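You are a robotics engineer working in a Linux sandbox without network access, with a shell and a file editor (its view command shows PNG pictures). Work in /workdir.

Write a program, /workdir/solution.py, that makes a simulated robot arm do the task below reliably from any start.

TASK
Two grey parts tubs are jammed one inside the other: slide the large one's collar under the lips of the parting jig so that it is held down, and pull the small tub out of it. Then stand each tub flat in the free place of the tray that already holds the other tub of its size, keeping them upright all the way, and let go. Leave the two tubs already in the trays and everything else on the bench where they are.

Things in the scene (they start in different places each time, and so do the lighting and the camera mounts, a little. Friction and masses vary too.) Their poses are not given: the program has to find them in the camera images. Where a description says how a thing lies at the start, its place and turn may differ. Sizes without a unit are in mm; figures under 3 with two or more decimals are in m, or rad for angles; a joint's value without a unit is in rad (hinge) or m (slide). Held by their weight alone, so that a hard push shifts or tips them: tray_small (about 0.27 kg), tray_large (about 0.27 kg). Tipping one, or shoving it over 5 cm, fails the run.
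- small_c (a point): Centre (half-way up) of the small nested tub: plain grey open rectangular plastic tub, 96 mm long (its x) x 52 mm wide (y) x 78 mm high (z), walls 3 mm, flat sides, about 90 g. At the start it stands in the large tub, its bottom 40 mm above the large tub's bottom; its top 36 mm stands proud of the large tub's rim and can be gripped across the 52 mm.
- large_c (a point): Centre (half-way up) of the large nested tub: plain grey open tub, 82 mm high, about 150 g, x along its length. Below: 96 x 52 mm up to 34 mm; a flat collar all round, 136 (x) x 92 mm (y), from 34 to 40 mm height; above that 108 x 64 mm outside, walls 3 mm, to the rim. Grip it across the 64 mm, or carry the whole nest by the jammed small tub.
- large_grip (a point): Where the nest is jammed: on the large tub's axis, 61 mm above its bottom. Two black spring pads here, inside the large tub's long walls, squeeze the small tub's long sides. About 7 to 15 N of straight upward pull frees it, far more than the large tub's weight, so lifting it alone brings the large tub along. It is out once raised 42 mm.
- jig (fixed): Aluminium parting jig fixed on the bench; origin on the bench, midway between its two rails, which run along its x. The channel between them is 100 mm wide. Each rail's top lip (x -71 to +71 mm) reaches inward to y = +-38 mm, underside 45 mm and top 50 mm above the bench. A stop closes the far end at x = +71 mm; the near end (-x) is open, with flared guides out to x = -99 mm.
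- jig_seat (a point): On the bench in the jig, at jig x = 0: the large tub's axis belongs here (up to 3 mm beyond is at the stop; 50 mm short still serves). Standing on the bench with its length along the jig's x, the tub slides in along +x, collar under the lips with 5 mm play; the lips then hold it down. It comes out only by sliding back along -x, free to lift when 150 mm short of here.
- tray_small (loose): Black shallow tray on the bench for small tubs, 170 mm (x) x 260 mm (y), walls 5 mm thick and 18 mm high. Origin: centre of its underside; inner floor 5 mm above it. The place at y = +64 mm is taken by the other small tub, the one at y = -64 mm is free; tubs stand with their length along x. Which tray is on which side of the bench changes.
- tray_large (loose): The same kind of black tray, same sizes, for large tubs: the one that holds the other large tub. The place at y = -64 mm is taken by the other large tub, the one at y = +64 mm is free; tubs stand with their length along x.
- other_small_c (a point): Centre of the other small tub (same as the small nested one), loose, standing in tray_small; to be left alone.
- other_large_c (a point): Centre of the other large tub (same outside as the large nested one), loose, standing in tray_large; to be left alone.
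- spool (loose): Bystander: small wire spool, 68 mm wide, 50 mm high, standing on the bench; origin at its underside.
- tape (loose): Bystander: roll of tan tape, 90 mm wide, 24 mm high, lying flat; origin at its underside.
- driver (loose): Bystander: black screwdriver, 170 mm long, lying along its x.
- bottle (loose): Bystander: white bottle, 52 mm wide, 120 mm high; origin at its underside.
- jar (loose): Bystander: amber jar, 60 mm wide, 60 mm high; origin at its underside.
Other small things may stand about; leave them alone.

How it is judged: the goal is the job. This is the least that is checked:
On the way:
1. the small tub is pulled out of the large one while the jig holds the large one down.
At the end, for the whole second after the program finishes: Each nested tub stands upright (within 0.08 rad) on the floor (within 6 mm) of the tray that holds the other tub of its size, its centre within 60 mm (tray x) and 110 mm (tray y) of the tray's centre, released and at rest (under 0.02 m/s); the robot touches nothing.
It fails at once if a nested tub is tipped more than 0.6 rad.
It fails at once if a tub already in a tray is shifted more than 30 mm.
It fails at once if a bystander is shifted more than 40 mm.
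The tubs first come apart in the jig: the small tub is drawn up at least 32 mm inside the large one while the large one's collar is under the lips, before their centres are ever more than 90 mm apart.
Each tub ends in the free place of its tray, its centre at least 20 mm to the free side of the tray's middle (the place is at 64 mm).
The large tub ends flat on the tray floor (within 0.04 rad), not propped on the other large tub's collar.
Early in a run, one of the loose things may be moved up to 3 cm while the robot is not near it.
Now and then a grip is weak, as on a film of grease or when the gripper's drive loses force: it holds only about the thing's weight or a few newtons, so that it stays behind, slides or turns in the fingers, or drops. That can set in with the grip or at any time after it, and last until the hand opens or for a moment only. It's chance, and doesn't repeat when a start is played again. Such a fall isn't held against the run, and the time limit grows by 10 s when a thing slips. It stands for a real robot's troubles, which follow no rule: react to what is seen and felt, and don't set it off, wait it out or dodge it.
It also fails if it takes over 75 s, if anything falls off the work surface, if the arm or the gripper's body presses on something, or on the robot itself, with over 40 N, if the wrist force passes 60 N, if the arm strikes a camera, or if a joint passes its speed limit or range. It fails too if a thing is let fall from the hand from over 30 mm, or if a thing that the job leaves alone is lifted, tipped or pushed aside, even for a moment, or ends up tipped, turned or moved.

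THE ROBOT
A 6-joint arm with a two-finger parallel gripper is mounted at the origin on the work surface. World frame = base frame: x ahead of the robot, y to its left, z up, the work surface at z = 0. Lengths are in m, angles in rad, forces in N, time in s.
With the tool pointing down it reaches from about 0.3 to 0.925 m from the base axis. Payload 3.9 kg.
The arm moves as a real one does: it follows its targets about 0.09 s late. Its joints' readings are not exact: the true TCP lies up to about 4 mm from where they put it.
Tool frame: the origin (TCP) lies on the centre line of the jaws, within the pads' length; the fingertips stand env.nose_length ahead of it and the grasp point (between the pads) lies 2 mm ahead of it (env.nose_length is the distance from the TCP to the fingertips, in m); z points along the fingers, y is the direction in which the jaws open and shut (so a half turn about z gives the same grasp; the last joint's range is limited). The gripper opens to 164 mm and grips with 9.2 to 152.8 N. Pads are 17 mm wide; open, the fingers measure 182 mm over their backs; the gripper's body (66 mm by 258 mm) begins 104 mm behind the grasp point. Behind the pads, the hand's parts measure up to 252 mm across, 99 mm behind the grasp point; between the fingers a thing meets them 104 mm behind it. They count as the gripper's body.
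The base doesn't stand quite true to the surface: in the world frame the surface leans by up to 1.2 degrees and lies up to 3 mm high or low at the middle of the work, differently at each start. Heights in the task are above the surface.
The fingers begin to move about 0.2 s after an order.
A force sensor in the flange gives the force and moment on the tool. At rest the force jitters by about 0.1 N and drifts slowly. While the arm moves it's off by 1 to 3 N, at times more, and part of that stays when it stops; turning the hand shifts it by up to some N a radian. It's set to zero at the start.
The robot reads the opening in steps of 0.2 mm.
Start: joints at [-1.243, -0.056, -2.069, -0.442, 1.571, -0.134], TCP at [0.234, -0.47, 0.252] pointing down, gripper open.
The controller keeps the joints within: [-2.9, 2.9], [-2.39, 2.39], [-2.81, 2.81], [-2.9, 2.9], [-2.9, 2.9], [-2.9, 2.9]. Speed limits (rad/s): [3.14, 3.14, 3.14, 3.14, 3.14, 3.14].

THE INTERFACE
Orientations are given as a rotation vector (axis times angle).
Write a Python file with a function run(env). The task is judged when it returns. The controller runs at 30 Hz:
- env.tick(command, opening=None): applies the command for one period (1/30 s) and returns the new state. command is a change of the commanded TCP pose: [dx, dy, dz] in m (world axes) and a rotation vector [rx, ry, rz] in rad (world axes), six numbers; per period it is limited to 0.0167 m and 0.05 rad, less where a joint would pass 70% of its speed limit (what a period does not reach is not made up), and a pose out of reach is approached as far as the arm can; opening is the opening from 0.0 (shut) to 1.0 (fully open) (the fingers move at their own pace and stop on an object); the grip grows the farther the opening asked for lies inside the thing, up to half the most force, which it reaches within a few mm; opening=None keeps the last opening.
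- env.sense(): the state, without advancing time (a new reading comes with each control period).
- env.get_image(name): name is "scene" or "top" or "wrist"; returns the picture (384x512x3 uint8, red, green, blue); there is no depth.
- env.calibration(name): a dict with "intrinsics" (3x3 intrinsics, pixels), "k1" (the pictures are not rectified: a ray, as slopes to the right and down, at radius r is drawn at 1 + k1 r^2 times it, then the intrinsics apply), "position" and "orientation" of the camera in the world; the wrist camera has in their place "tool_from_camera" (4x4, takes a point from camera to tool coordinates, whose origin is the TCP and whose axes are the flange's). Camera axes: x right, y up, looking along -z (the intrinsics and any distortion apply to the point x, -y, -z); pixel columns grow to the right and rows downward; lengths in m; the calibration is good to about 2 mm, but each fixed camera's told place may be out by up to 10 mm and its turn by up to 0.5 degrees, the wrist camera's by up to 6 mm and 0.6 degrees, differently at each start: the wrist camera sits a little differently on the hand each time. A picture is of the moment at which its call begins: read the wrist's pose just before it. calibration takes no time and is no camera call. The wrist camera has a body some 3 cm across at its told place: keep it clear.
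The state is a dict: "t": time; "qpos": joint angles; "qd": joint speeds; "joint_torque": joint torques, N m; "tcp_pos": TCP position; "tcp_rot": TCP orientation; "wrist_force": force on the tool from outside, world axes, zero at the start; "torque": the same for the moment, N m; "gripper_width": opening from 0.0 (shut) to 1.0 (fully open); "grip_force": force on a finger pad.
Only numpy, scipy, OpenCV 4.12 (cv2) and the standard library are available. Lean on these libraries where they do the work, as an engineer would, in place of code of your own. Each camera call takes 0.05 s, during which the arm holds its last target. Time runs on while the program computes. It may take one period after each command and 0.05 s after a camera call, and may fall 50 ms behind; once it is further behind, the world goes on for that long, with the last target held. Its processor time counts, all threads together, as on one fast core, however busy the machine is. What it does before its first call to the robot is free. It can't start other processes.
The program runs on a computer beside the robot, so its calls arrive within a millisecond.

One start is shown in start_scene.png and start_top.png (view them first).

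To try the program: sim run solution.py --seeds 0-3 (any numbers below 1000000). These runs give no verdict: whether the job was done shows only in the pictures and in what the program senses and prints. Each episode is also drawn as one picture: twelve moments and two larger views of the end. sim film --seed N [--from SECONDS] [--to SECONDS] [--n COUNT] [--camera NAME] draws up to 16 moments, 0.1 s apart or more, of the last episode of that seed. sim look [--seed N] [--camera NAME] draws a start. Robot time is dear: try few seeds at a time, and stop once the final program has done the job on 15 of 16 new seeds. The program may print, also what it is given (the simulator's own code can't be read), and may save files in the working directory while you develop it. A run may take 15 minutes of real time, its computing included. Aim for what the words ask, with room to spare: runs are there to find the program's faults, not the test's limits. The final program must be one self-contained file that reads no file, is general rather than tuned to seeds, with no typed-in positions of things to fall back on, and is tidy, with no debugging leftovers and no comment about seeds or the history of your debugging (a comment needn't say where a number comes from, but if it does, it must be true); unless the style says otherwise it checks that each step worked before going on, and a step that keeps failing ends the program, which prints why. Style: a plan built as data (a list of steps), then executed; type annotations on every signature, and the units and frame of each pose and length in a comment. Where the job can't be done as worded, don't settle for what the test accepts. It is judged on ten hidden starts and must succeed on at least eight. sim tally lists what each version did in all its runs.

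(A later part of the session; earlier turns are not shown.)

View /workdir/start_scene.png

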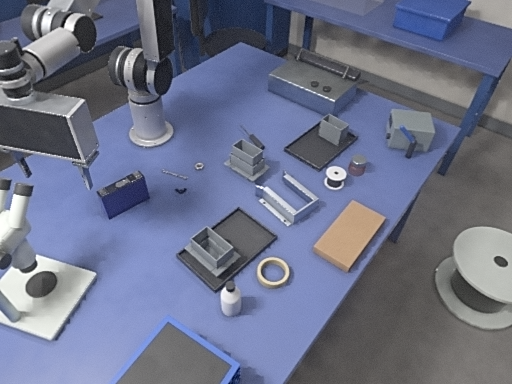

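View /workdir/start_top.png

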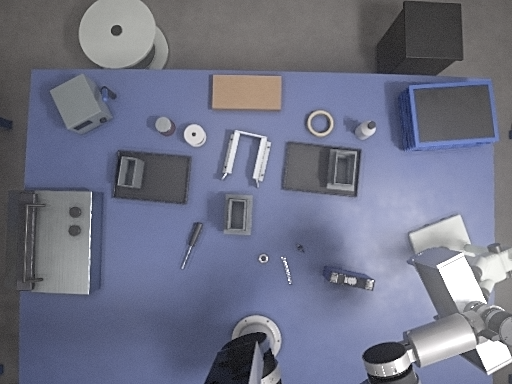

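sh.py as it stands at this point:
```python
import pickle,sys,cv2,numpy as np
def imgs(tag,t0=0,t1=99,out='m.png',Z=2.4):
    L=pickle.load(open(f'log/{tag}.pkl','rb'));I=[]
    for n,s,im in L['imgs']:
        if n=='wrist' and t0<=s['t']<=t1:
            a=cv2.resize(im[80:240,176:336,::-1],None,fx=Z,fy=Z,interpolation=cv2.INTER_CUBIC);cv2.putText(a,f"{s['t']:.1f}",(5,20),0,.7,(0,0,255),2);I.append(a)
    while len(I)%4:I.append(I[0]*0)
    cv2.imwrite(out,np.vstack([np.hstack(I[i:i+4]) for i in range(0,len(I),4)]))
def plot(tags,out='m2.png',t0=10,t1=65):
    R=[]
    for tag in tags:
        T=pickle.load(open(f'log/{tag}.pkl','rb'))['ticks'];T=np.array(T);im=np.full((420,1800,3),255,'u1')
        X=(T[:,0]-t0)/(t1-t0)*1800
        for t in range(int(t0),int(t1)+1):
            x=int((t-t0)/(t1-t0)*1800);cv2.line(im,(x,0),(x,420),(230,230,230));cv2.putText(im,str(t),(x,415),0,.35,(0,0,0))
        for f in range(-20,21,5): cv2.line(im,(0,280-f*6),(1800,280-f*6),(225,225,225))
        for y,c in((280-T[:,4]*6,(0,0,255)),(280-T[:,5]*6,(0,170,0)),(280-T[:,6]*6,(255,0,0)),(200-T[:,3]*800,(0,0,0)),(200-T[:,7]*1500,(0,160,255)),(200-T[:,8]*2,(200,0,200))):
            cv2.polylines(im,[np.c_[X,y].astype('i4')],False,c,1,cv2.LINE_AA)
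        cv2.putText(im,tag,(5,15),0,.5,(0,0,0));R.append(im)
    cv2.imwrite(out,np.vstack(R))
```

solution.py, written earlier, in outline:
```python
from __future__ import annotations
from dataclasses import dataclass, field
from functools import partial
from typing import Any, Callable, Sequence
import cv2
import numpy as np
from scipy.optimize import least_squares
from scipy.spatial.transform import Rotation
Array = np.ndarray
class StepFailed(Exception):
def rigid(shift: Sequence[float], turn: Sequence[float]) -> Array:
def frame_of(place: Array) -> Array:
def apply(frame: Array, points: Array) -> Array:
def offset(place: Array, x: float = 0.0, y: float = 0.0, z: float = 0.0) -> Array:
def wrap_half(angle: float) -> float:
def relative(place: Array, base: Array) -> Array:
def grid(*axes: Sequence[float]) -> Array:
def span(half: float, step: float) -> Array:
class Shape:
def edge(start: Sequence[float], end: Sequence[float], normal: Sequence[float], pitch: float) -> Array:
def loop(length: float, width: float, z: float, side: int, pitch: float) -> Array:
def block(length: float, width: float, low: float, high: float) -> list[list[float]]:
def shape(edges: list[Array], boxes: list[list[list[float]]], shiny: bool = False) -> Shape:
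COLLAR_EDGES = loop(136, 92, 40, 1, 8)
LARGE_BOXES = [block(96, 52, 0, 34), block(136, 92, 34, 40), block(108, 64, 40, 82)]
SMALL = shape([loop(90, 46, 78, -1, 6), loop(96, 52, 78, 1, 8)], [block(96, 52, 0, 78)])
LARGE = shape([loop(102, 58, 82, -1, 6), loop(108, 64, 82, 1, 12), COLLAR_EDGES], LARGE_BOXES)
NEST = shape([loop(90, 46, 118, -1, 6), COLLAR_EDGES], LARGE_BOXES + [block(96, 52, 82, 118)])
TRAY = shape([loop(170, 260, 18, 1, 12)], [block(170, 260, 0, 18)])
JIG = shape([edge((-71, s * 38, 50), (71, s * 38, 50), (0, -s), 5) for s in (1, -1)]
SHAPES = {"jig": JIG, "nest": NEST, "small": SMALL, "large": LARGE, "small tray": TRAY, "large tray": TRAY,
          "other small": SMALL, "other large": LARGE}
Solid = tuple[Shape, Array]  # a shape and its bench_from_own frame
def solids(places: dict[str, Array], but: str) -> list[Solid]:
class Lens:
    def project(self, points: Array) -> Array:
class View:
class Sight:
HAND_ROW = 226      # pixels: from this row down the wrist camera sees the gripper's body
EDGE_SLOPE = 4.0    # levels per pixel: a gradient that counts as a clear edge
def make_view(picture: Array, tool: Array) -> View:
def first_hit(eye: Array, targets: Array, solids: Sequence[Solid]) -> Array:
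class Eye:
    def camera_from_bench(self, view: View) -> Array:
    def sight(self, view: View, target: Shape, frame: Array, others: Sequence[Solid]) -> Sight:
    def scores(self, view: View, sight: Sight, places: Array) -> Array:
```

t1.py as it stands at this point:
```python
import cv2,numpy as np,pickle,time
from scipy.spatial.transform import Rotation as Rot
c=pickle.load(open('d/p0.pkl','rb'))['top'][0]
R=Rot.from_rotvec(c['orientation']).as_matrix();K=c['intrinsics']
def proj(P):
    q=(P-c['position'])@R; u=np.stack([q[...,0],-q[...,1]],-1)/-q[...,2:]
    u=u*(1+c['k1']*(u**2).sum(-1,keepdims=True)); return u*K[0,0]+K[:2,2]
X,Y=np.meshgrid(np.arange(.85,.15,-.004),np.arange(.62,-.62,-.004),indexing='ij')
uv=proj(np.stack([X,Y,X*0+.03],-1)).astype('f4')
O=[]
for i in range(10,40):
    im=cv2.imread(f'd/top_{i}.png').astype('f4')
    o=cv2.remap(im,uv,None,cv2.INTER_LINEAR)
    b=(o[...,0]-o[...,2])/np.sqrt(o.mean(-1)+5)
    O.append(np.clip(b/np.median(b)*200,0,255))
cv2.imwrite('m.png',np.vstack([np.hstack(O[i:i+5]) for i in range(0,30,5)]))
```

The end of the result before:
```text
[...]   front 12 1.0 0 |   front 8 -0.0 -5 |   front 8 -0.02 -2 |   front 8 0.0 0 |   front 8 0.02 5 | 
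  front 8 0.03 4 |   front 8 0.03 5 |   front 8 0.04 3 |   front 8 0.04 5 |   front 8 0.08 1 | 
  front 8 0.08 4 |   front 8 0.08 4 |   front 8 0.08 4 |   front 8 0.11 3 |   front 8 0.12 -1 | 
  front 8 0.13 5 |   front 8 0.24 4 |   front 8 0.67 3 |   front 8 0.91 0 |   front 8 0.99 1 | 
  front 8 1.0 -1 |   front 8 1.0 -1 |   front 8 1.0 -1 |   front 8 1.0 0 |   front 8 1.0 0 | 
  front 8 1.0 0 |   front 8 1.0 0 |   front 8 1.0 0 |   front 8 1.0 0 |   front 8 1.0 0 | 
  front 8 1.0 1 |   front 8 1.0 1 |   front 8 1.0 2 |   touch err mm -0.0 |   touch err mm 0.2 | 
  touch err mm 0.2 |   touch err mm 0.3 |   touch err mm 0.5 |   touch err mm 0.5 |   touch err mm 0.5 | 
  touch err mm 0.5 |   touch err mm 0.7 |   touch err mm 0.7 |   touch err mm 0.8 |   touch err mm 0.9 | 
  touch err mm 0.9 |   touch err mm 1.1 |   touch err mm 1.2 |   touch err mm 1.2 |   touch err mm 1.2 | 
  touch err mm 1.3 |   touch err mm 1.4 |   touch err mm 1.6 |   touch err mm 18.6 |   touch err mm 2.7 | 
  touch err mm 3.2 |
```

```bash
cd /workdir; for t in 00330f46 a5adf76d efdaa442; do echo == $t; sed -n '2p;9,42p' log/$t.txt; done; python3 -c "
from sh import *
plot(['00330f46','a5adf76d','efdaa442'],t0=10,t1=32)
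imgs('00330f46',12,24,'a.png');imgs('efdaa442',12,24,'b.png');cv2.imwrite('m.png',np.vstack([cv2.imread(x+'.png') for x in 'ab']))
L=pickle.load(open('log/c0d18e31.pkl','rb'));np.set_printoptions(precision=3,suppress=True);print(np.array(L['ticks'])[:,:7])"; sim film --seed 20 --n 6
```

View /workdir/m2.png

View /workdir/m.png

```text
== 00330f46
  9.15   cal 0.12500000000000133 [ 0.0631  0.0067 -0.217 ] [-0.0083 -0.0089  0.9999  0.0059]
  9.15 grip the nest
 10.03    fit nest [ 0.4916 -0.1083  0.      0.1354] 0.97
 11.84 bring the nest to the jig
 11.84   route [ 0.4916 -0.1083 -0.      0.1354] [ 0.4922  0.1126 -0.0265]@0.046
 13.71   front 8 1.0 -1
 13.71   front 8 0.24 4
 13.71   front 12 0.92 0
 13.71   front 12 0.98 -1
 14.66   touch err mm 18.6
 14.66 FAIL the nest has slid in the fingers
 15.76 grip the nest
 16.39    fit nest [ 0.5146  0.1113  0.0113 -0.022 ] 0.76
 18.56 bring the nest to the jig
 18.56 slide the nest in
 20.36 FAIL the hand met something on its way
 21.62 grip the nest
 22.26    fit nest [ 0.5669  0.112   0.0016 -0.0032] 0.91
 24.32 bring the nest to the jig
 24.32 slide the nest in
 25.85   front 8 1.0 0
 25.85   front 8 0.04 5
 25.85   front 10 1.0 -3
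 25.85   front 10 0.59 -3
 25.85 grip the small tub
 25.85 pull the small tub out
 27.43 stand the small tub in its tray
 27.43   route [ 0.6671  0.108   0.115  -0.0265] [ 0.4972  0.1125 -0.0265]@0.110 [ 0.4095  0.1696 -0.0982]@0.046
 29.80    fit small tray [ 0.4151  0.2332  0.     -0.097 ] 0.99
 31.32   touch err mm 3.2
 32.55 check the small tub
 33.12    fit small [ 0.4092  0.1696  0.0056 -0.0807] 0.99
 33.12   final [ 0.0003 -0.0639  0.0056  0.0163]
 33.12 look at the large tray
 34.87    fit small tray [ 0.6143 -0.2937  0.     -0.0909] 0.96
== a5adf76d
  9.32   cal 0.12499999999999875 [ 0.0667  0.0065 -0.2154] [ 0.0088 -0.0097  0.9999 -0.0007]
  9.32 grip the nest
 10.15    fit nest [ 0.5588 -0.038   0.     -1.016 ] 0.98
 11.97 bring the nest to the jig
 11.97   route [ 0.5588 -0.038  -0.     -1.016 ] [ 0.4693  0.1065 -1.016 ]@0.053 [ 0.4975  0.1565 -0.247 ]@0.072
 14.77   front 8 1.0 -1
 14.77   front 8 -0.0 -5
 14.77   front 12 0.98 0
 14.77   front 12 0.98 0
 16.65   touch err mm 0.5
 16.65 slide the nest in
 19.78   front 8 1.0 0
 19.78   front 8 0.03 5
 19.78   front 10 1.0 0
 19.78   front 10 0.48 1
 19.78 grip the small tub
 19.78 pull the small tub out
 19.78 FAIL the grip is weak (7 N)
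 21.33 grip the small tub
 21.97    fit small [ 0.6689  0.1136  0.0399 -0.2505] 0.99
 23.88 pull the small tub out
 25.48 stand the small tub in its tray
 25.48   route [ 0.6688  0.1133  0.115  -0.247 ] [ 0.5968  0.2483 -0.0973]@0.110 [ 0.4375  0.2639 -0.0973]@0.046
 28.02    fit small tray [ 0.4438  0.3278  0.     -0.0965] 1.0
 29.77   touch err mm 0.2
 31.00 check the small tub
 31.57    fit small [ 0.437   0.2632  0.0054 -0.1005] 0.92
 31.57   final [-0.0005 -0.0649  0.0054 -0.004 ]
 31.57 look at the large tray
 33.48    fit small tray [ 0.4551 -0.294   0.     -0.0722] 0.97
 33.48 grip the large tub
 35.23    fit large [ 0.6671  0.1129  0.     -0.2511] 0.93
 37.15 slide the large tub out
 39.25   front 10 1.0 0
 39.25   front 10 0.15 5
== efdaa442
  9.33   cal 0.12500000000000386 [ 0.0629  0.0109 -0.2187] [ 0.0104  0.0148  0.9998 -0.0054]
  9.33 grip the nest
 10.16    fit nest [0.4859 0.1106 0.     0.8873] 0.94
 11.97 bring the nest to the jig
 11.97   route [ 0.4859  0.1106 -0.      0.8873] [0.4606 0.0796 0.8873]@0.035 [ 0.5009 -0.0614  0.0757]@0.035
 13.81   front 8 1.0 -1
 13.81   front 8 0.08 4
 13.81   front 12 0.95 0
 13.81   front 12 0.97 0
 15.39   touch err mm 0.5
 15.39 slide the nest in
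 15.56 FAIL the hand met something on its way
 16.69 grip the nest
 17.32    fit nest [ 0.5011 -0.0613 -0.0002  0.0739] 0.97
 19.44 bring the nest to the jig
 19.44   route [ 0.5011 -0.0613 -0.0002  0.0739] [ 0.5009 -0.0614  0.0757]@0.035
 20.24   front 8 1.0 0
 20.24   front 8 0.08 4
 20.24   front 12 0.95 0
 20.24   front 12 0.97 0
 21.82   touch err mm 0.5
 21.82 slide the nest in
 21.99 FAIL the hand met something on its way
 23.12 grip the nest
 23.76    fit nest [ 0.501  -0.0614 -0.0004  0.0759] 0.97
 25.88 bring the nest to the jig
 25.88   route [ 0.501  -0.0614 -0.0004  0.0759] [ 0.5009 -0.0614  0.0757]@0.035
 26.68   front 8 1.0 0
 26.68   front 8 0.08 4
 26.68   front 12 0.95 0
 26.68   front 12 0.97 0
 28.27   touch err mm 0.2
 28.27 slide the nest in
 31.40   front 8 1.0 0
 31.40   front 8 0.11 3
[[ 0.525  0.234 -0.47   0.252  0.066 -0.088  0.024]
 [ 0.558  0.234 -0.47   0.252 -0.829 -0.658 -0.049]
 [ 0.592  0.234 -0.47   0.252 -1.122 -1.467 -0.206]
 [ 0.625  0.236 -0.469  0.252 -1.957 -0.888  0.009]
 [ 0.658  0.238 -0.468  0.252 -2.742 -0.293  1.051]
 [ 0.692  0.24  -0.467  0.252 -3.141 -1.047  1.443]
 [ 0.725  0.244 -0.466  0.252 -2.224 -0.313  0.378]
 [ 0.758  0.249 -0.464  0.252 -2.653 -0.198 -0.064]
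 [ 0.792  0.254 -0.462  0.251 -3.005 -0.642 -0.338]
 [ 0.825  0.26  -0.459  0.251 -3.68  -0.458  0.284]
 [ 0.858  0.267 -0.457  0.25  -4.166 -1.279  1.129]
 [ 0.892  0.274 -0.454  0.25  -2.4   -1.085  0.776]
 [ 0.925  0.282 -0.451  0.249 -1.356 -0.323  0.523]
 [ 0.958  0.289 -0.448  0.249 -3.23  -0.392  0.442]
 [ 0.992  0.297 -0.445  0.248 -1.474 -0.295  1.805]
 [ 1.025  0.305 -0.442  0.248 -1.435  0.952  0.538]
 [ 1.058  0.312 -0.438  0.247 -1.288 -0.532  0.691]
 [ 1.092  0.32  -0.435  0.247 -0.795 -0.615  0.64 ]
 [ 1.125  0.328 -0.432  0.246 -1.244 -0.639  0.888]]
picture: /workdir/pics/part_0_20.png
```

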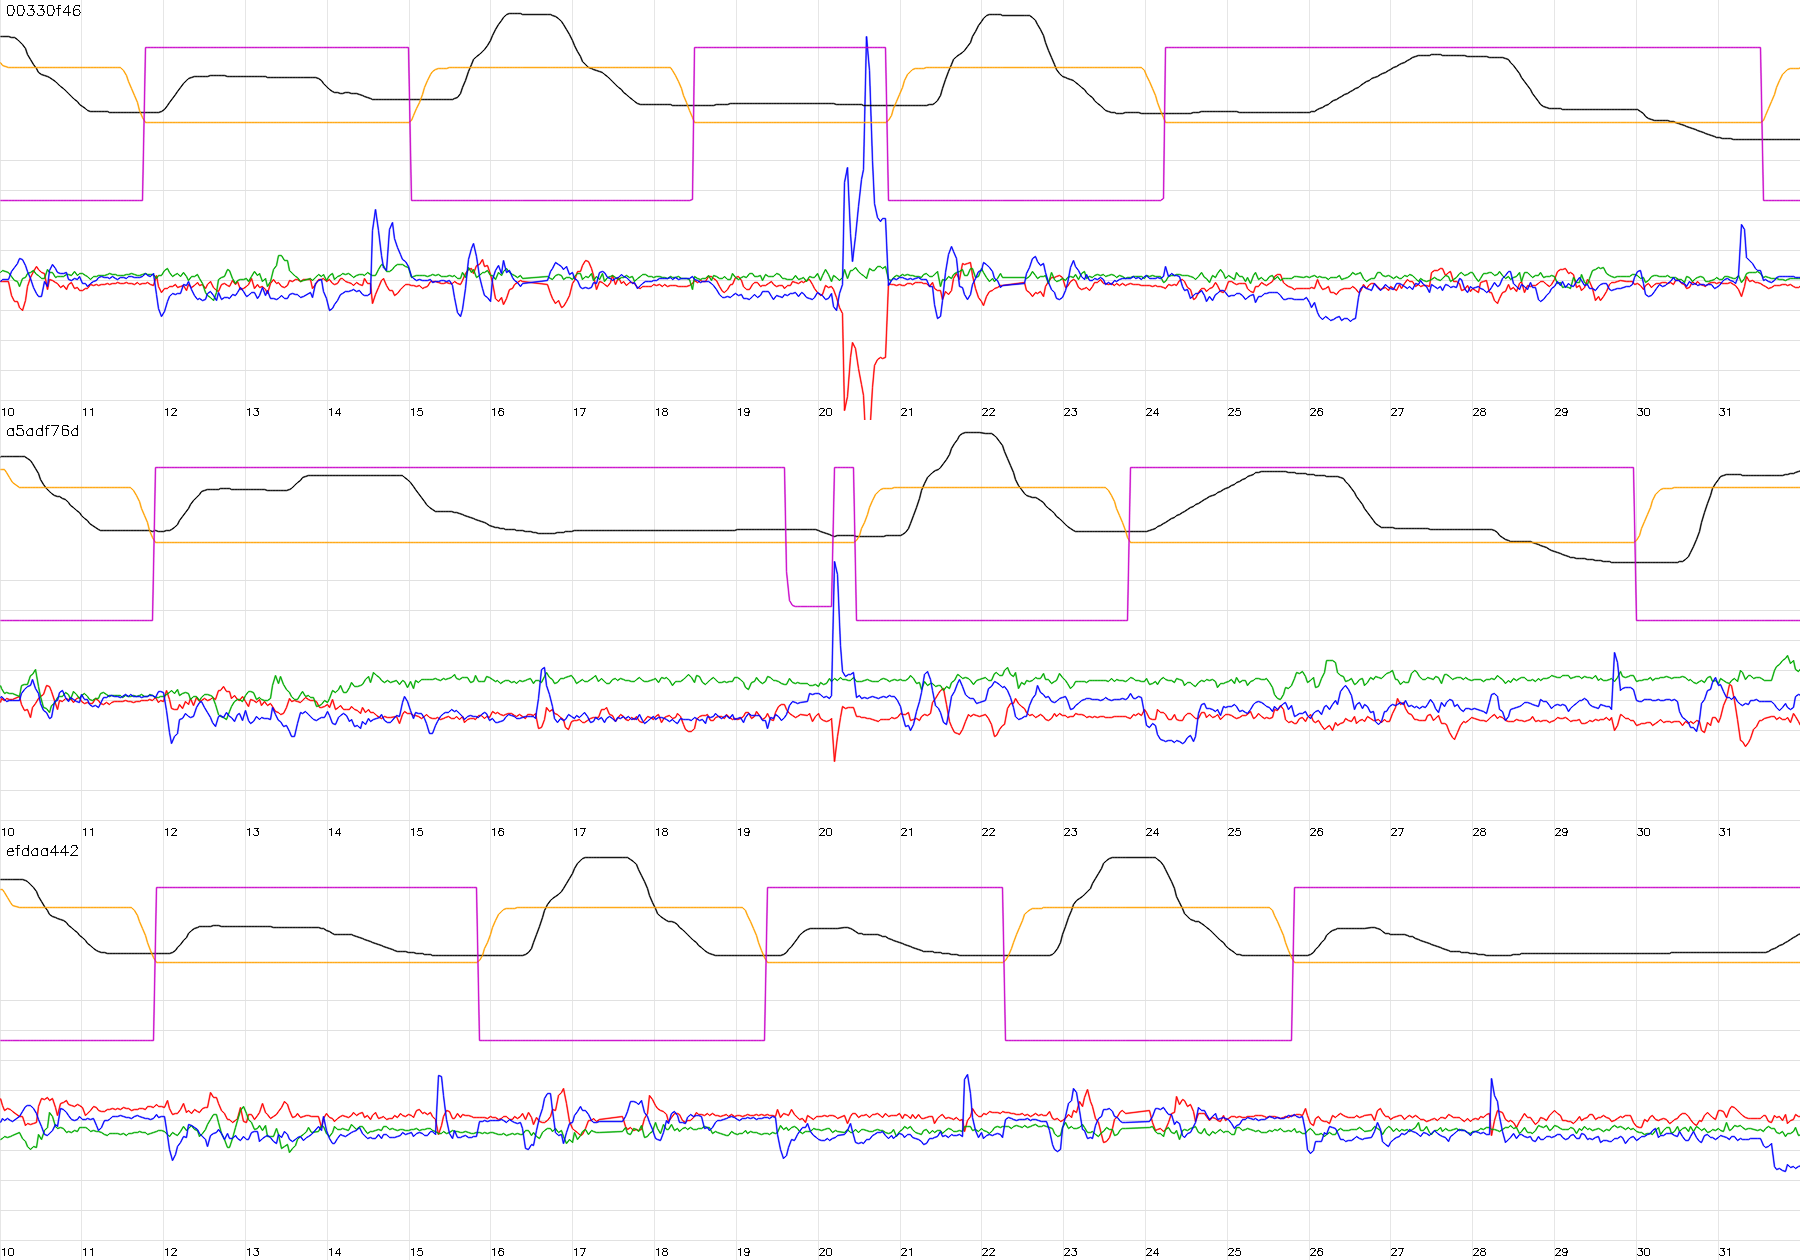

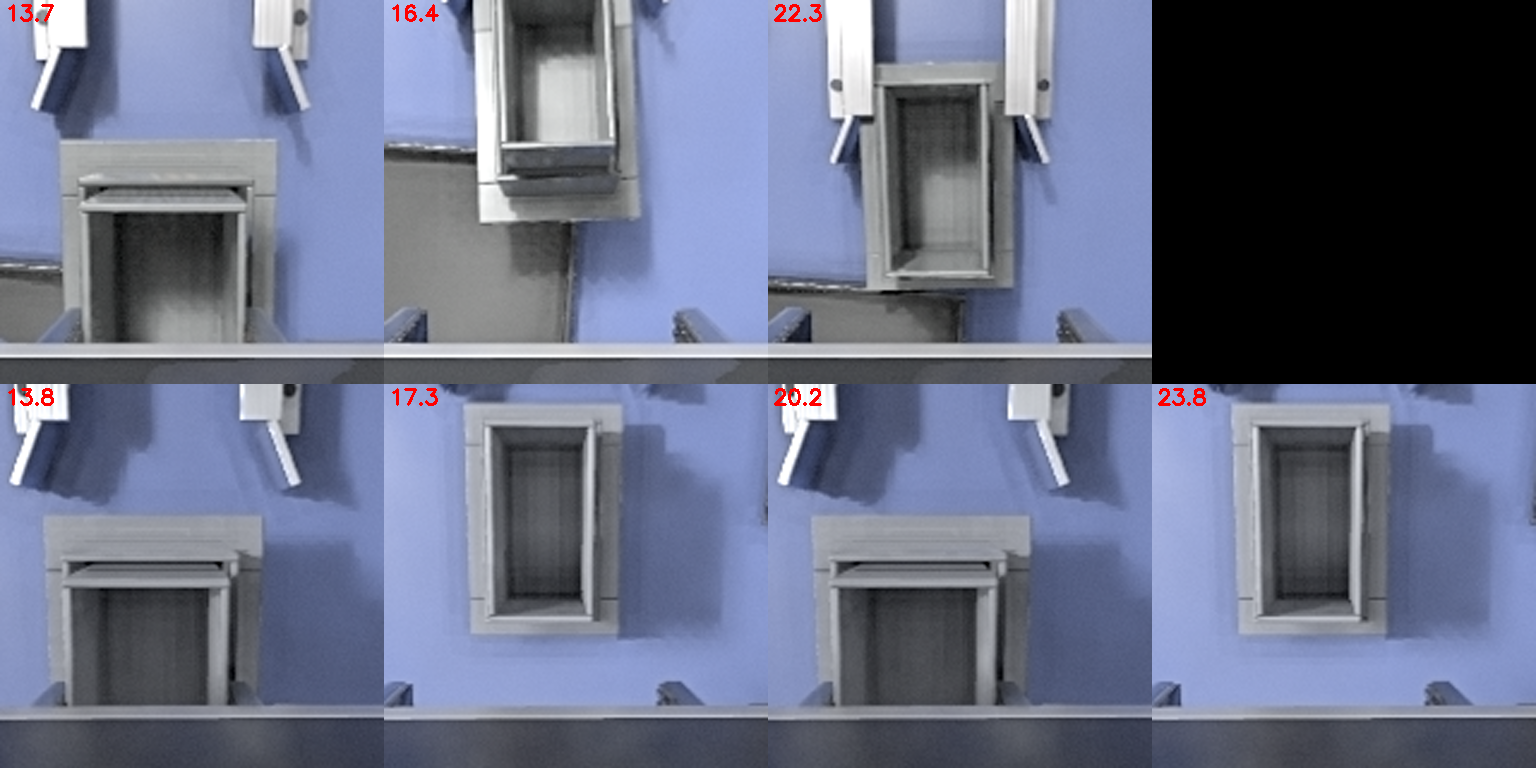

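View /workdir/pics/part_0_20.png

```bash
cd /workdir; tail -22 log/00330f46.txt; for s in $(seq 40 139); do f=$(sim look --seed $s --camera top | awk '{print $2}'); mv $f d/top_$s.png; done; cat > t6.py <<'E'
from solution import *
import pickle,glob
c=pickle.load(open('d/p0.pkl','rb'))['top'][0];R=[]
for i in range(10,140):
    cv=cover_map(cv2.imread(f'd/top_{i}.png')[...,::-1],c);P,cl=overview(cv);jig=P[2];inv=np.linalg.inv(frame_of(jig))
    pts=np.vstack([apply(frame_of(t),grid(span(.085,.005),span(.13,.005),[0])) for t in P[:2]])
    def free(p,w):
        q=apply(inv,p);m=(abs(q[:,1])<w)&(q[:,0]<-.1);return q[m,0].max(initial=-.5)
    R.append((i,free(pts,.03),free(pts,.05),free(cl,.03),free(cl,.05),*P[0][:2],*P[1][:2],*jig[[0,1,3]],*P[3][:2]))
R=np.array(R);np.set_printoptions(precision=3,suppress=True,linewidth=200)
print(R[np.argsort(-R[:,1:5].max(1))][:22,:5]);print(R.min(0),R.max(0))
T=np.vstack([R[:,[0,5,6]],R[:,[0,7,8]]]);T=T[T[:,2]<0];print(T[np.argsort(np.hypot(T[:,1]-.25,T[:,2]+.6))][:8])
E
python3 t6.py; python3 -c "
import pickle,cv2,numpy as np,glob
I=[]
for f in ['c0d18e31','00330f46','efdaa442','a5adf76d']:
    L=pickle.load(open(f'log/{f}.pkl','rb'));I.append(cv2.resize(L['imgs'][0][2][170:384,352:512,::-1],None,fx=2.5,fy=2.5,interpolation=cv2.INTER_CUBIC))
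cv2.imwrite('m.png',np.hstack(I))"
```

View /workdir/m.png

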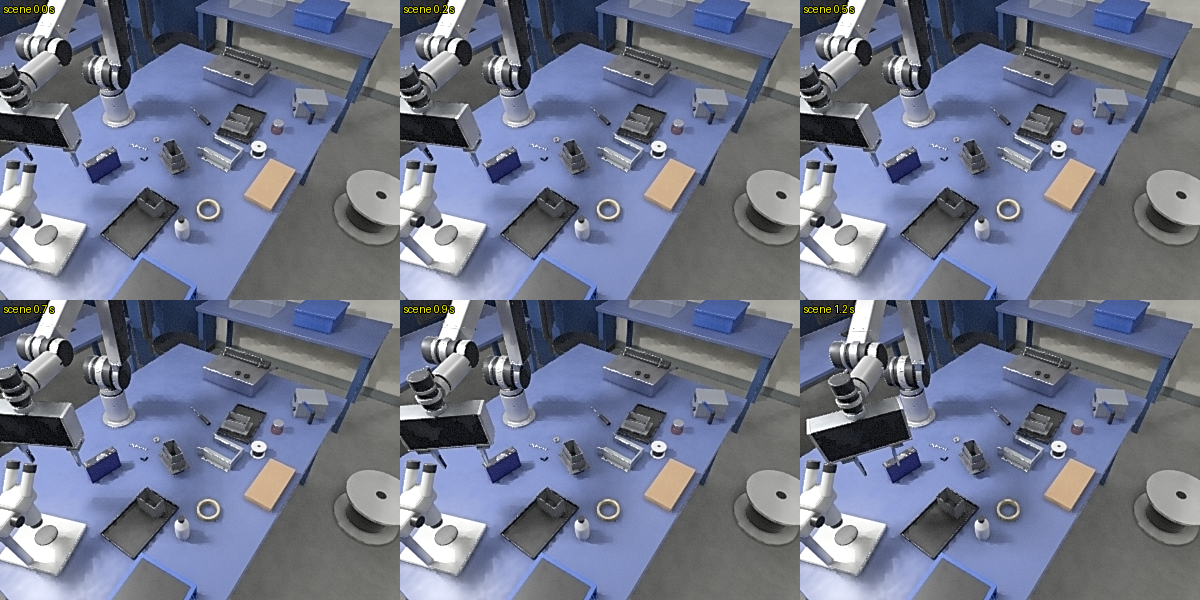

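```text
 27.43   route [ 0.6671  0.108   0.115  -0.0265] [ 0.4972  0.1125 -0.0265]@0.110 [ 0.4095  0.1696 -0.0982]@0.046
 29.80    fit small tray [ 0.4151  0.2332  0.     -0.097 ] 0.99
 31.32   touch err mm 3.2
 32.55 check the small tub
 33.12    fit small [ 0.4092  0.1696  0.0056 -0.0807] 0.99
 33.12   final [ 0.0003 -0.0639  0.0056  0.0163]
 33.12 look at the large tray
 34.87    fit small tray [ 0.6143 -0.2937  0.     -0.0909] 0.96
 34.87 grip the large tub
 36.42    fit large [ 0.6651  0.1081  0.     -0.0082] 0.92
 38.33 slide the large tub out
 40.43   front 10 1.0 -1
 40.43   front 10 0.11 4
 40.43   front 12 0.98 -1
 40.43   front 12 0.98 -1
 40.43 stand the large tub in its tray
 40.43   route [ 0.4922  0.1126  0.002  -0.0265] [ 0.489  -0.0073 -0.0265]@0.112 [ 0.6201 -0.2299 -0.0909]@0.046
 44.32    fit small tray [ 0.6134 -0.2935  0.     -0.0928] 0.97
 45.97   touch err mm 1.2
 47.17 check the large tub
 47.73    fit large [ 0.6193 -0.2299  0.0055 -0.0766] 0.91
 47.73   final [-0.      0.0639  0.0055  0.0163]
[[ 61.     -0.122  -0.122  -0.435  -0.435]
 [ 30.     -0.221  -0.127  -0.288  -0.288]
 [ 73.     -0.132  -0.128  -0.305  -0.305]
 [116.     -0.5    -0.5    -0.136  -0.136]
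 [ 96.     -0.5    -0.5    -0.137  -0.137]
 [137.     -0.153  -0.15   -0.5    -0.5  ]
 [106.     -0.221  -0.153  -0.5    -0.5  ]
 [ 23.     -0.2    -0.17   -0.237  -0.237]
 [101.     -0.17   -0.17   -0.5    -0.5  ]
 [130.     -0.5    -0.264  -0.178  -0.178]
 [ 21.     -0.182  -0.18   -0.38   -0.36 ]
 [ 95.     -0.5    -0.5    -0.195  -0.195]
 [ 83.     -0.201  -0.201  -0.5    -0.5  ]
 [ 80.     -0.279  -0.207  -0.283  -0.283]
 [113.     -0.5    -0.219  -0.5    -0.5  ]
 [103.     -0.5    -0.5    -0.238  -0.226]
 [ 77.     -0.5    -0.5    -0.233  -0.227]
 [ 67.     -0.5    -0.5    -0.5    -0.234]
 [102.     -0.5    -0.5    -0.245  -0.236]
 [ 84.     -0.5    -0.5    -0.5    -0.237]
 [ 26.     -0.5    -0.5    -0.257  -0.242]
 [ 19.     -0.5    -0.5    -0.253  -0.25 ]]
[10.    -0.5   -0.5   -0.5   -0.5    0.365 -0.46   0.39  -0.43   0.515 -0.18  -0.28   0.395 -0.19 ] [139.     -0.122  -0.122  -0.136  -0.136   0.66    0.415   0.635   0.405   0.71    0.15    0.28    0.57    0.19 ]
[[108.      0.485  -0.46 ]
 [105.      0.42   -0.365]
 [ 17.      0.425  -0.36 ]
 [ 58.      0.475  -0.405]
 [ 38.      0.51   -0.43 ]
 [ 29.      0.43   -0.345]
 [ 79.      0.43   -0.345]
 [ 40.      0.43   -0.34 ]]
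```

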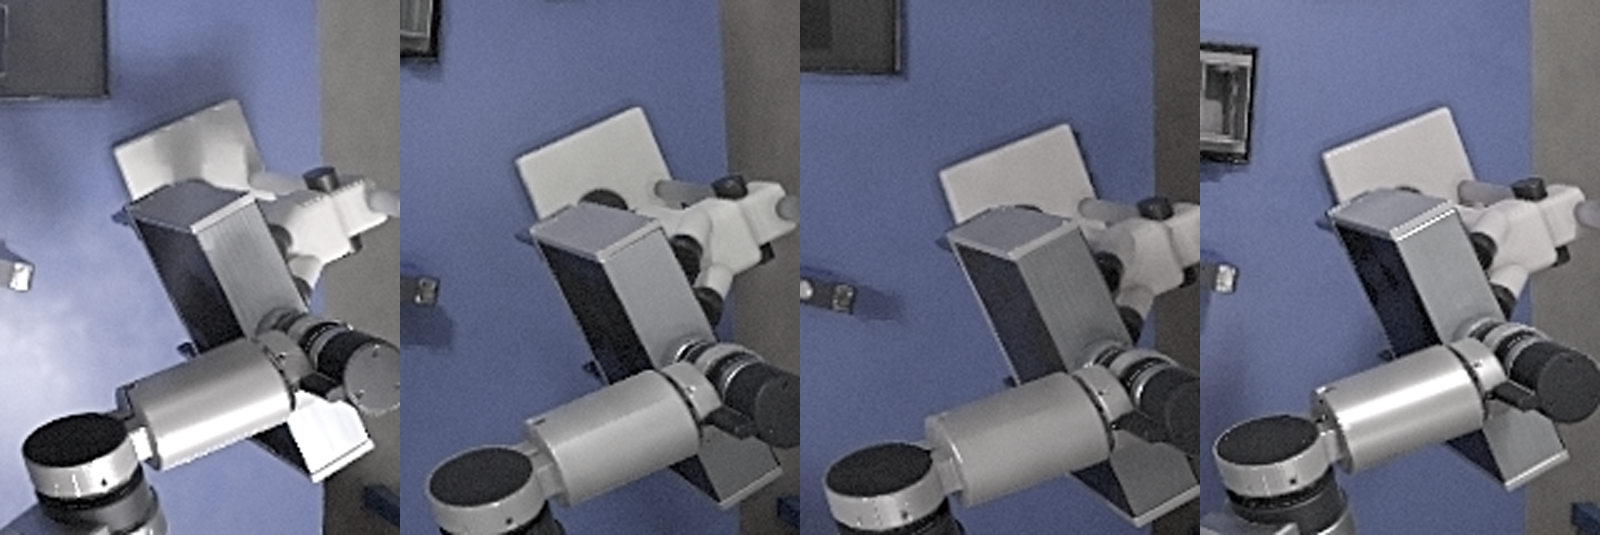

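```bash
cd /workdir; cat > t7.py <<'E'
from solution import *
import pickle
D=pickle.load(open('d/p0.pkl','rb'));c=D['top'][0];O=[]
cam=np.linalg.inv(rigid(c['position'],c['orientation']));ln=Lens(c['intrinsics'],c['k1'])
for i in (61,30,73,116,96,137,106,23,101,130,21,95):
    im=cv2.imread(f'd/top_{i}.png');P,cl=overview(cover_map(im[...,::-1],c));jig=P[2]
    im=cv2.resize(im,None,fx=3,fy=3,interpolation=cv2.INTER_CUBIC)
    q=ln.project(apply(cam@frame_of(jig),np.array([[-.198,-.026,.02],[-.198,.026,.02],[.048,.026,.02],[.048,-.026,.02]])))*3+1
    cv2.polylines(im,[q.astype('i4')],True,(0,255,0));u,v=q.mean(0).astype(int);im=im[v-200:v+200,u-190:u+190].copy();cv2.putText(im,str(i),(5,20),0,.7,(0,0,255),2);O.append(im)
cv2.imwrite('m.png',np.vstack([np.hstack(O[i:i+4]) for i in range(0,12,4)]))
w=D['wrist'][0];T=rigid([0.2339,-0.4699,0.2522],[-2.6704,1.6538,0.001])@w['tool_from_camera']
for u,v in((178,52),(322,62)):
    for d in(.09,.11,.13): print(apply(T,np.array([[(u-251)/277.5*d,-(v-194)/277.5*d,-d]])))
Ti=np.linalg.inv(cam)
for u,v,z in((458,246,.36),(455,270,.36),(485,240,.28),(500,235,.3)):
    r=Ti[:3,:3]@[(u-260)/348*1.02,-(v-191)/348*1.02,-1];print(Ti[:3,3]+r*(z-Ti[2,3])/r[2])
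E
python3 t7.py
```

View /workdir/m.png

```text
[[ 0.29256007 -0.54717937  0.37437361]]
[[ 0.30001113 -0.55033858  0.35276525]]
[[ 0.30746219 -0.5534978   0.33115688]]
[[ 0.2493238  -0.56512093  0.37499525]]
[[ 0.2471668  -0.57226715  0.35352502]]
[[ 0.24500979 -0.57941337  0.33205479]]
[ 0.35040165 -0.51237542  0.36      ]
[ 0.29038289 -0.50148781  0.36      ]
[ 0.35643782 -0.63373023  0.28      ]
[ 0.37102639 -0.66224213  0.3       ]
```

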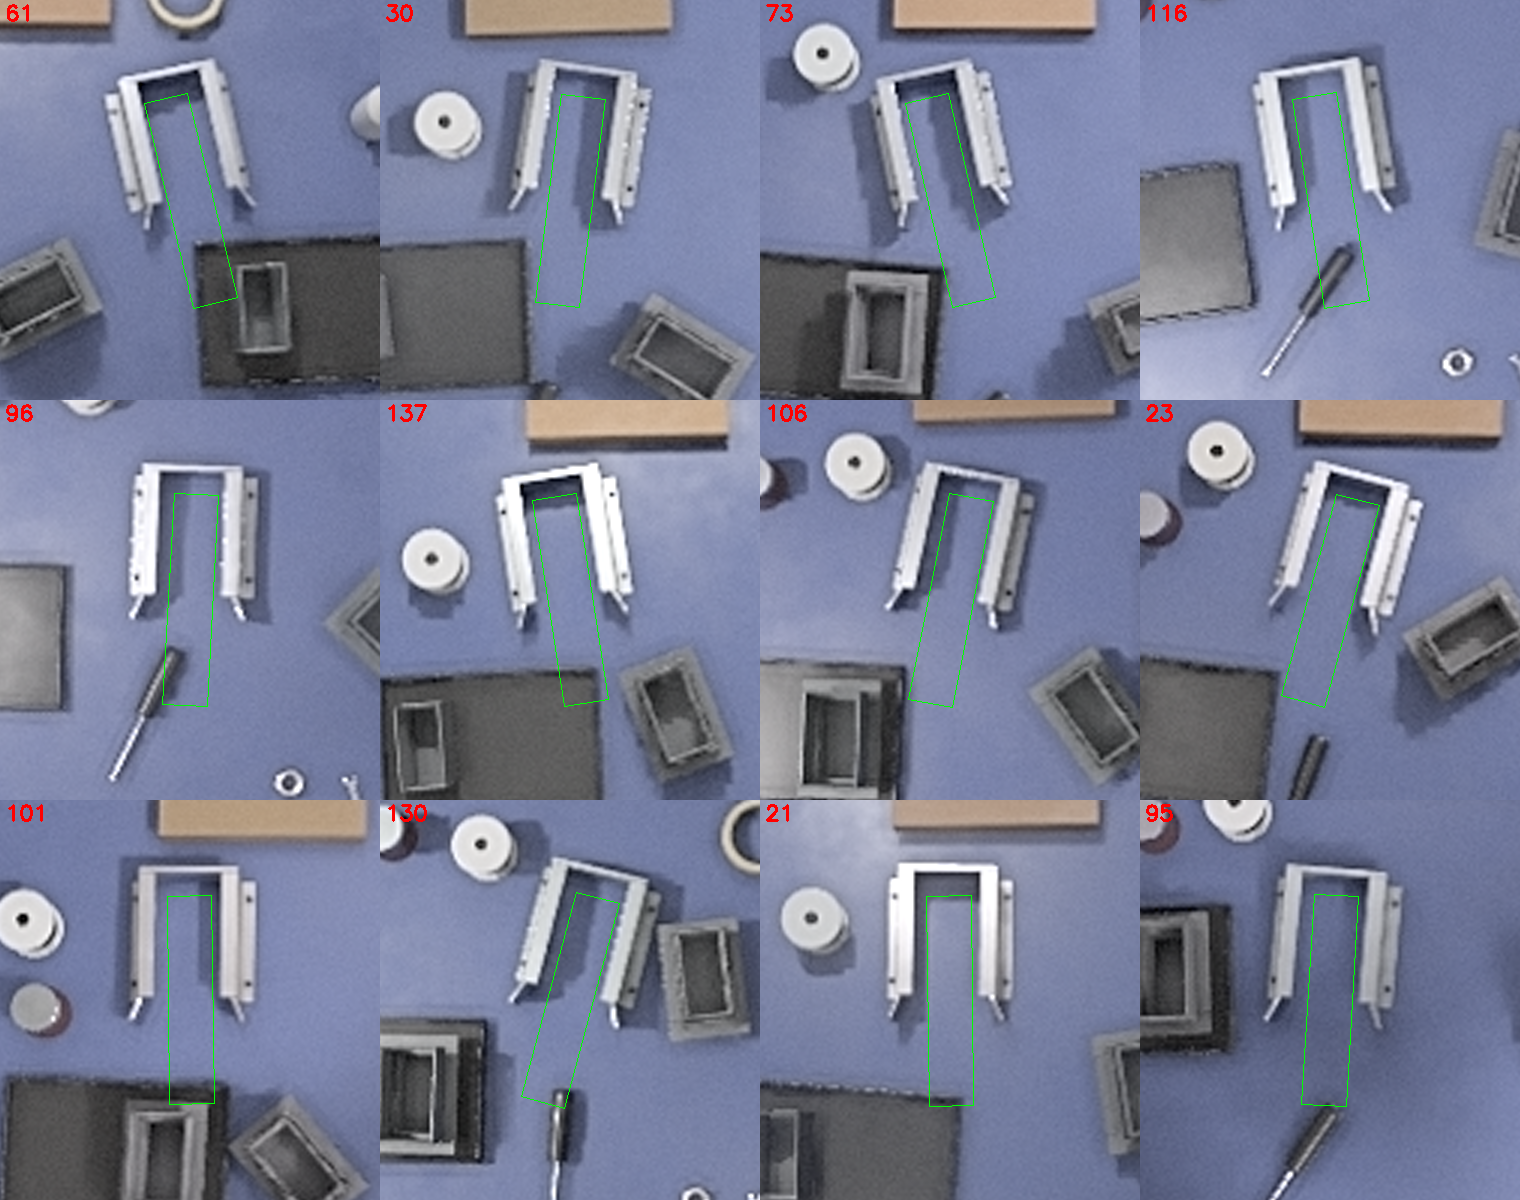

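```bash
cd /workdir; cat > t8.py <<'E'
from solution import *
import pickle
R=[]
for tag in('a5adf76d','beedece8'):
  L=pickle.load(open(f'log/{tag}.pkl','rb'));c=L['cal_wrist'];eye=Eye(Lens(c['intrinsics'],c['k1']),L['mount'],L['bench']);jig=L['places']['jig'];O=[]
  for k in (2,3,7):
    n,s,im=L['imgs'][k];v=make_view(im,rigid(s['tcp_pos'],s['tcp_rot']))
    xs=np.arange(-.05,-.13,-.00025);ys=np.arange(.08,-.08,-.00025)
    uv=eye.lens.project(apply(eye.camera_from_bench(v)@frame_of(jig),grid(xs,ys,[.045]))).reshape(len(xs),len(ys),2).astype('f4')
    o=cv2.remap(im[...,::-1].copy(),uv,None,cv2.INTER_CUBIC)
    px=lambda x,y:(int((.08-y)/.00025),int((-.05-x)/.00025))
    for sg in(1,-1): cv2.line(o,px(-.071,sg*.05),px(-.099,sg*.062),(0,0,255));cv2.line(o,px(-.071,sg*.038),px(-.05,sg*.038),(0,0,255))
    O.append(o)
  R.append(np.vstack(O))
cv2.imwrite('m.png',np.hstack(R))
E
python3 t8.py
```

View /workdir/m.png

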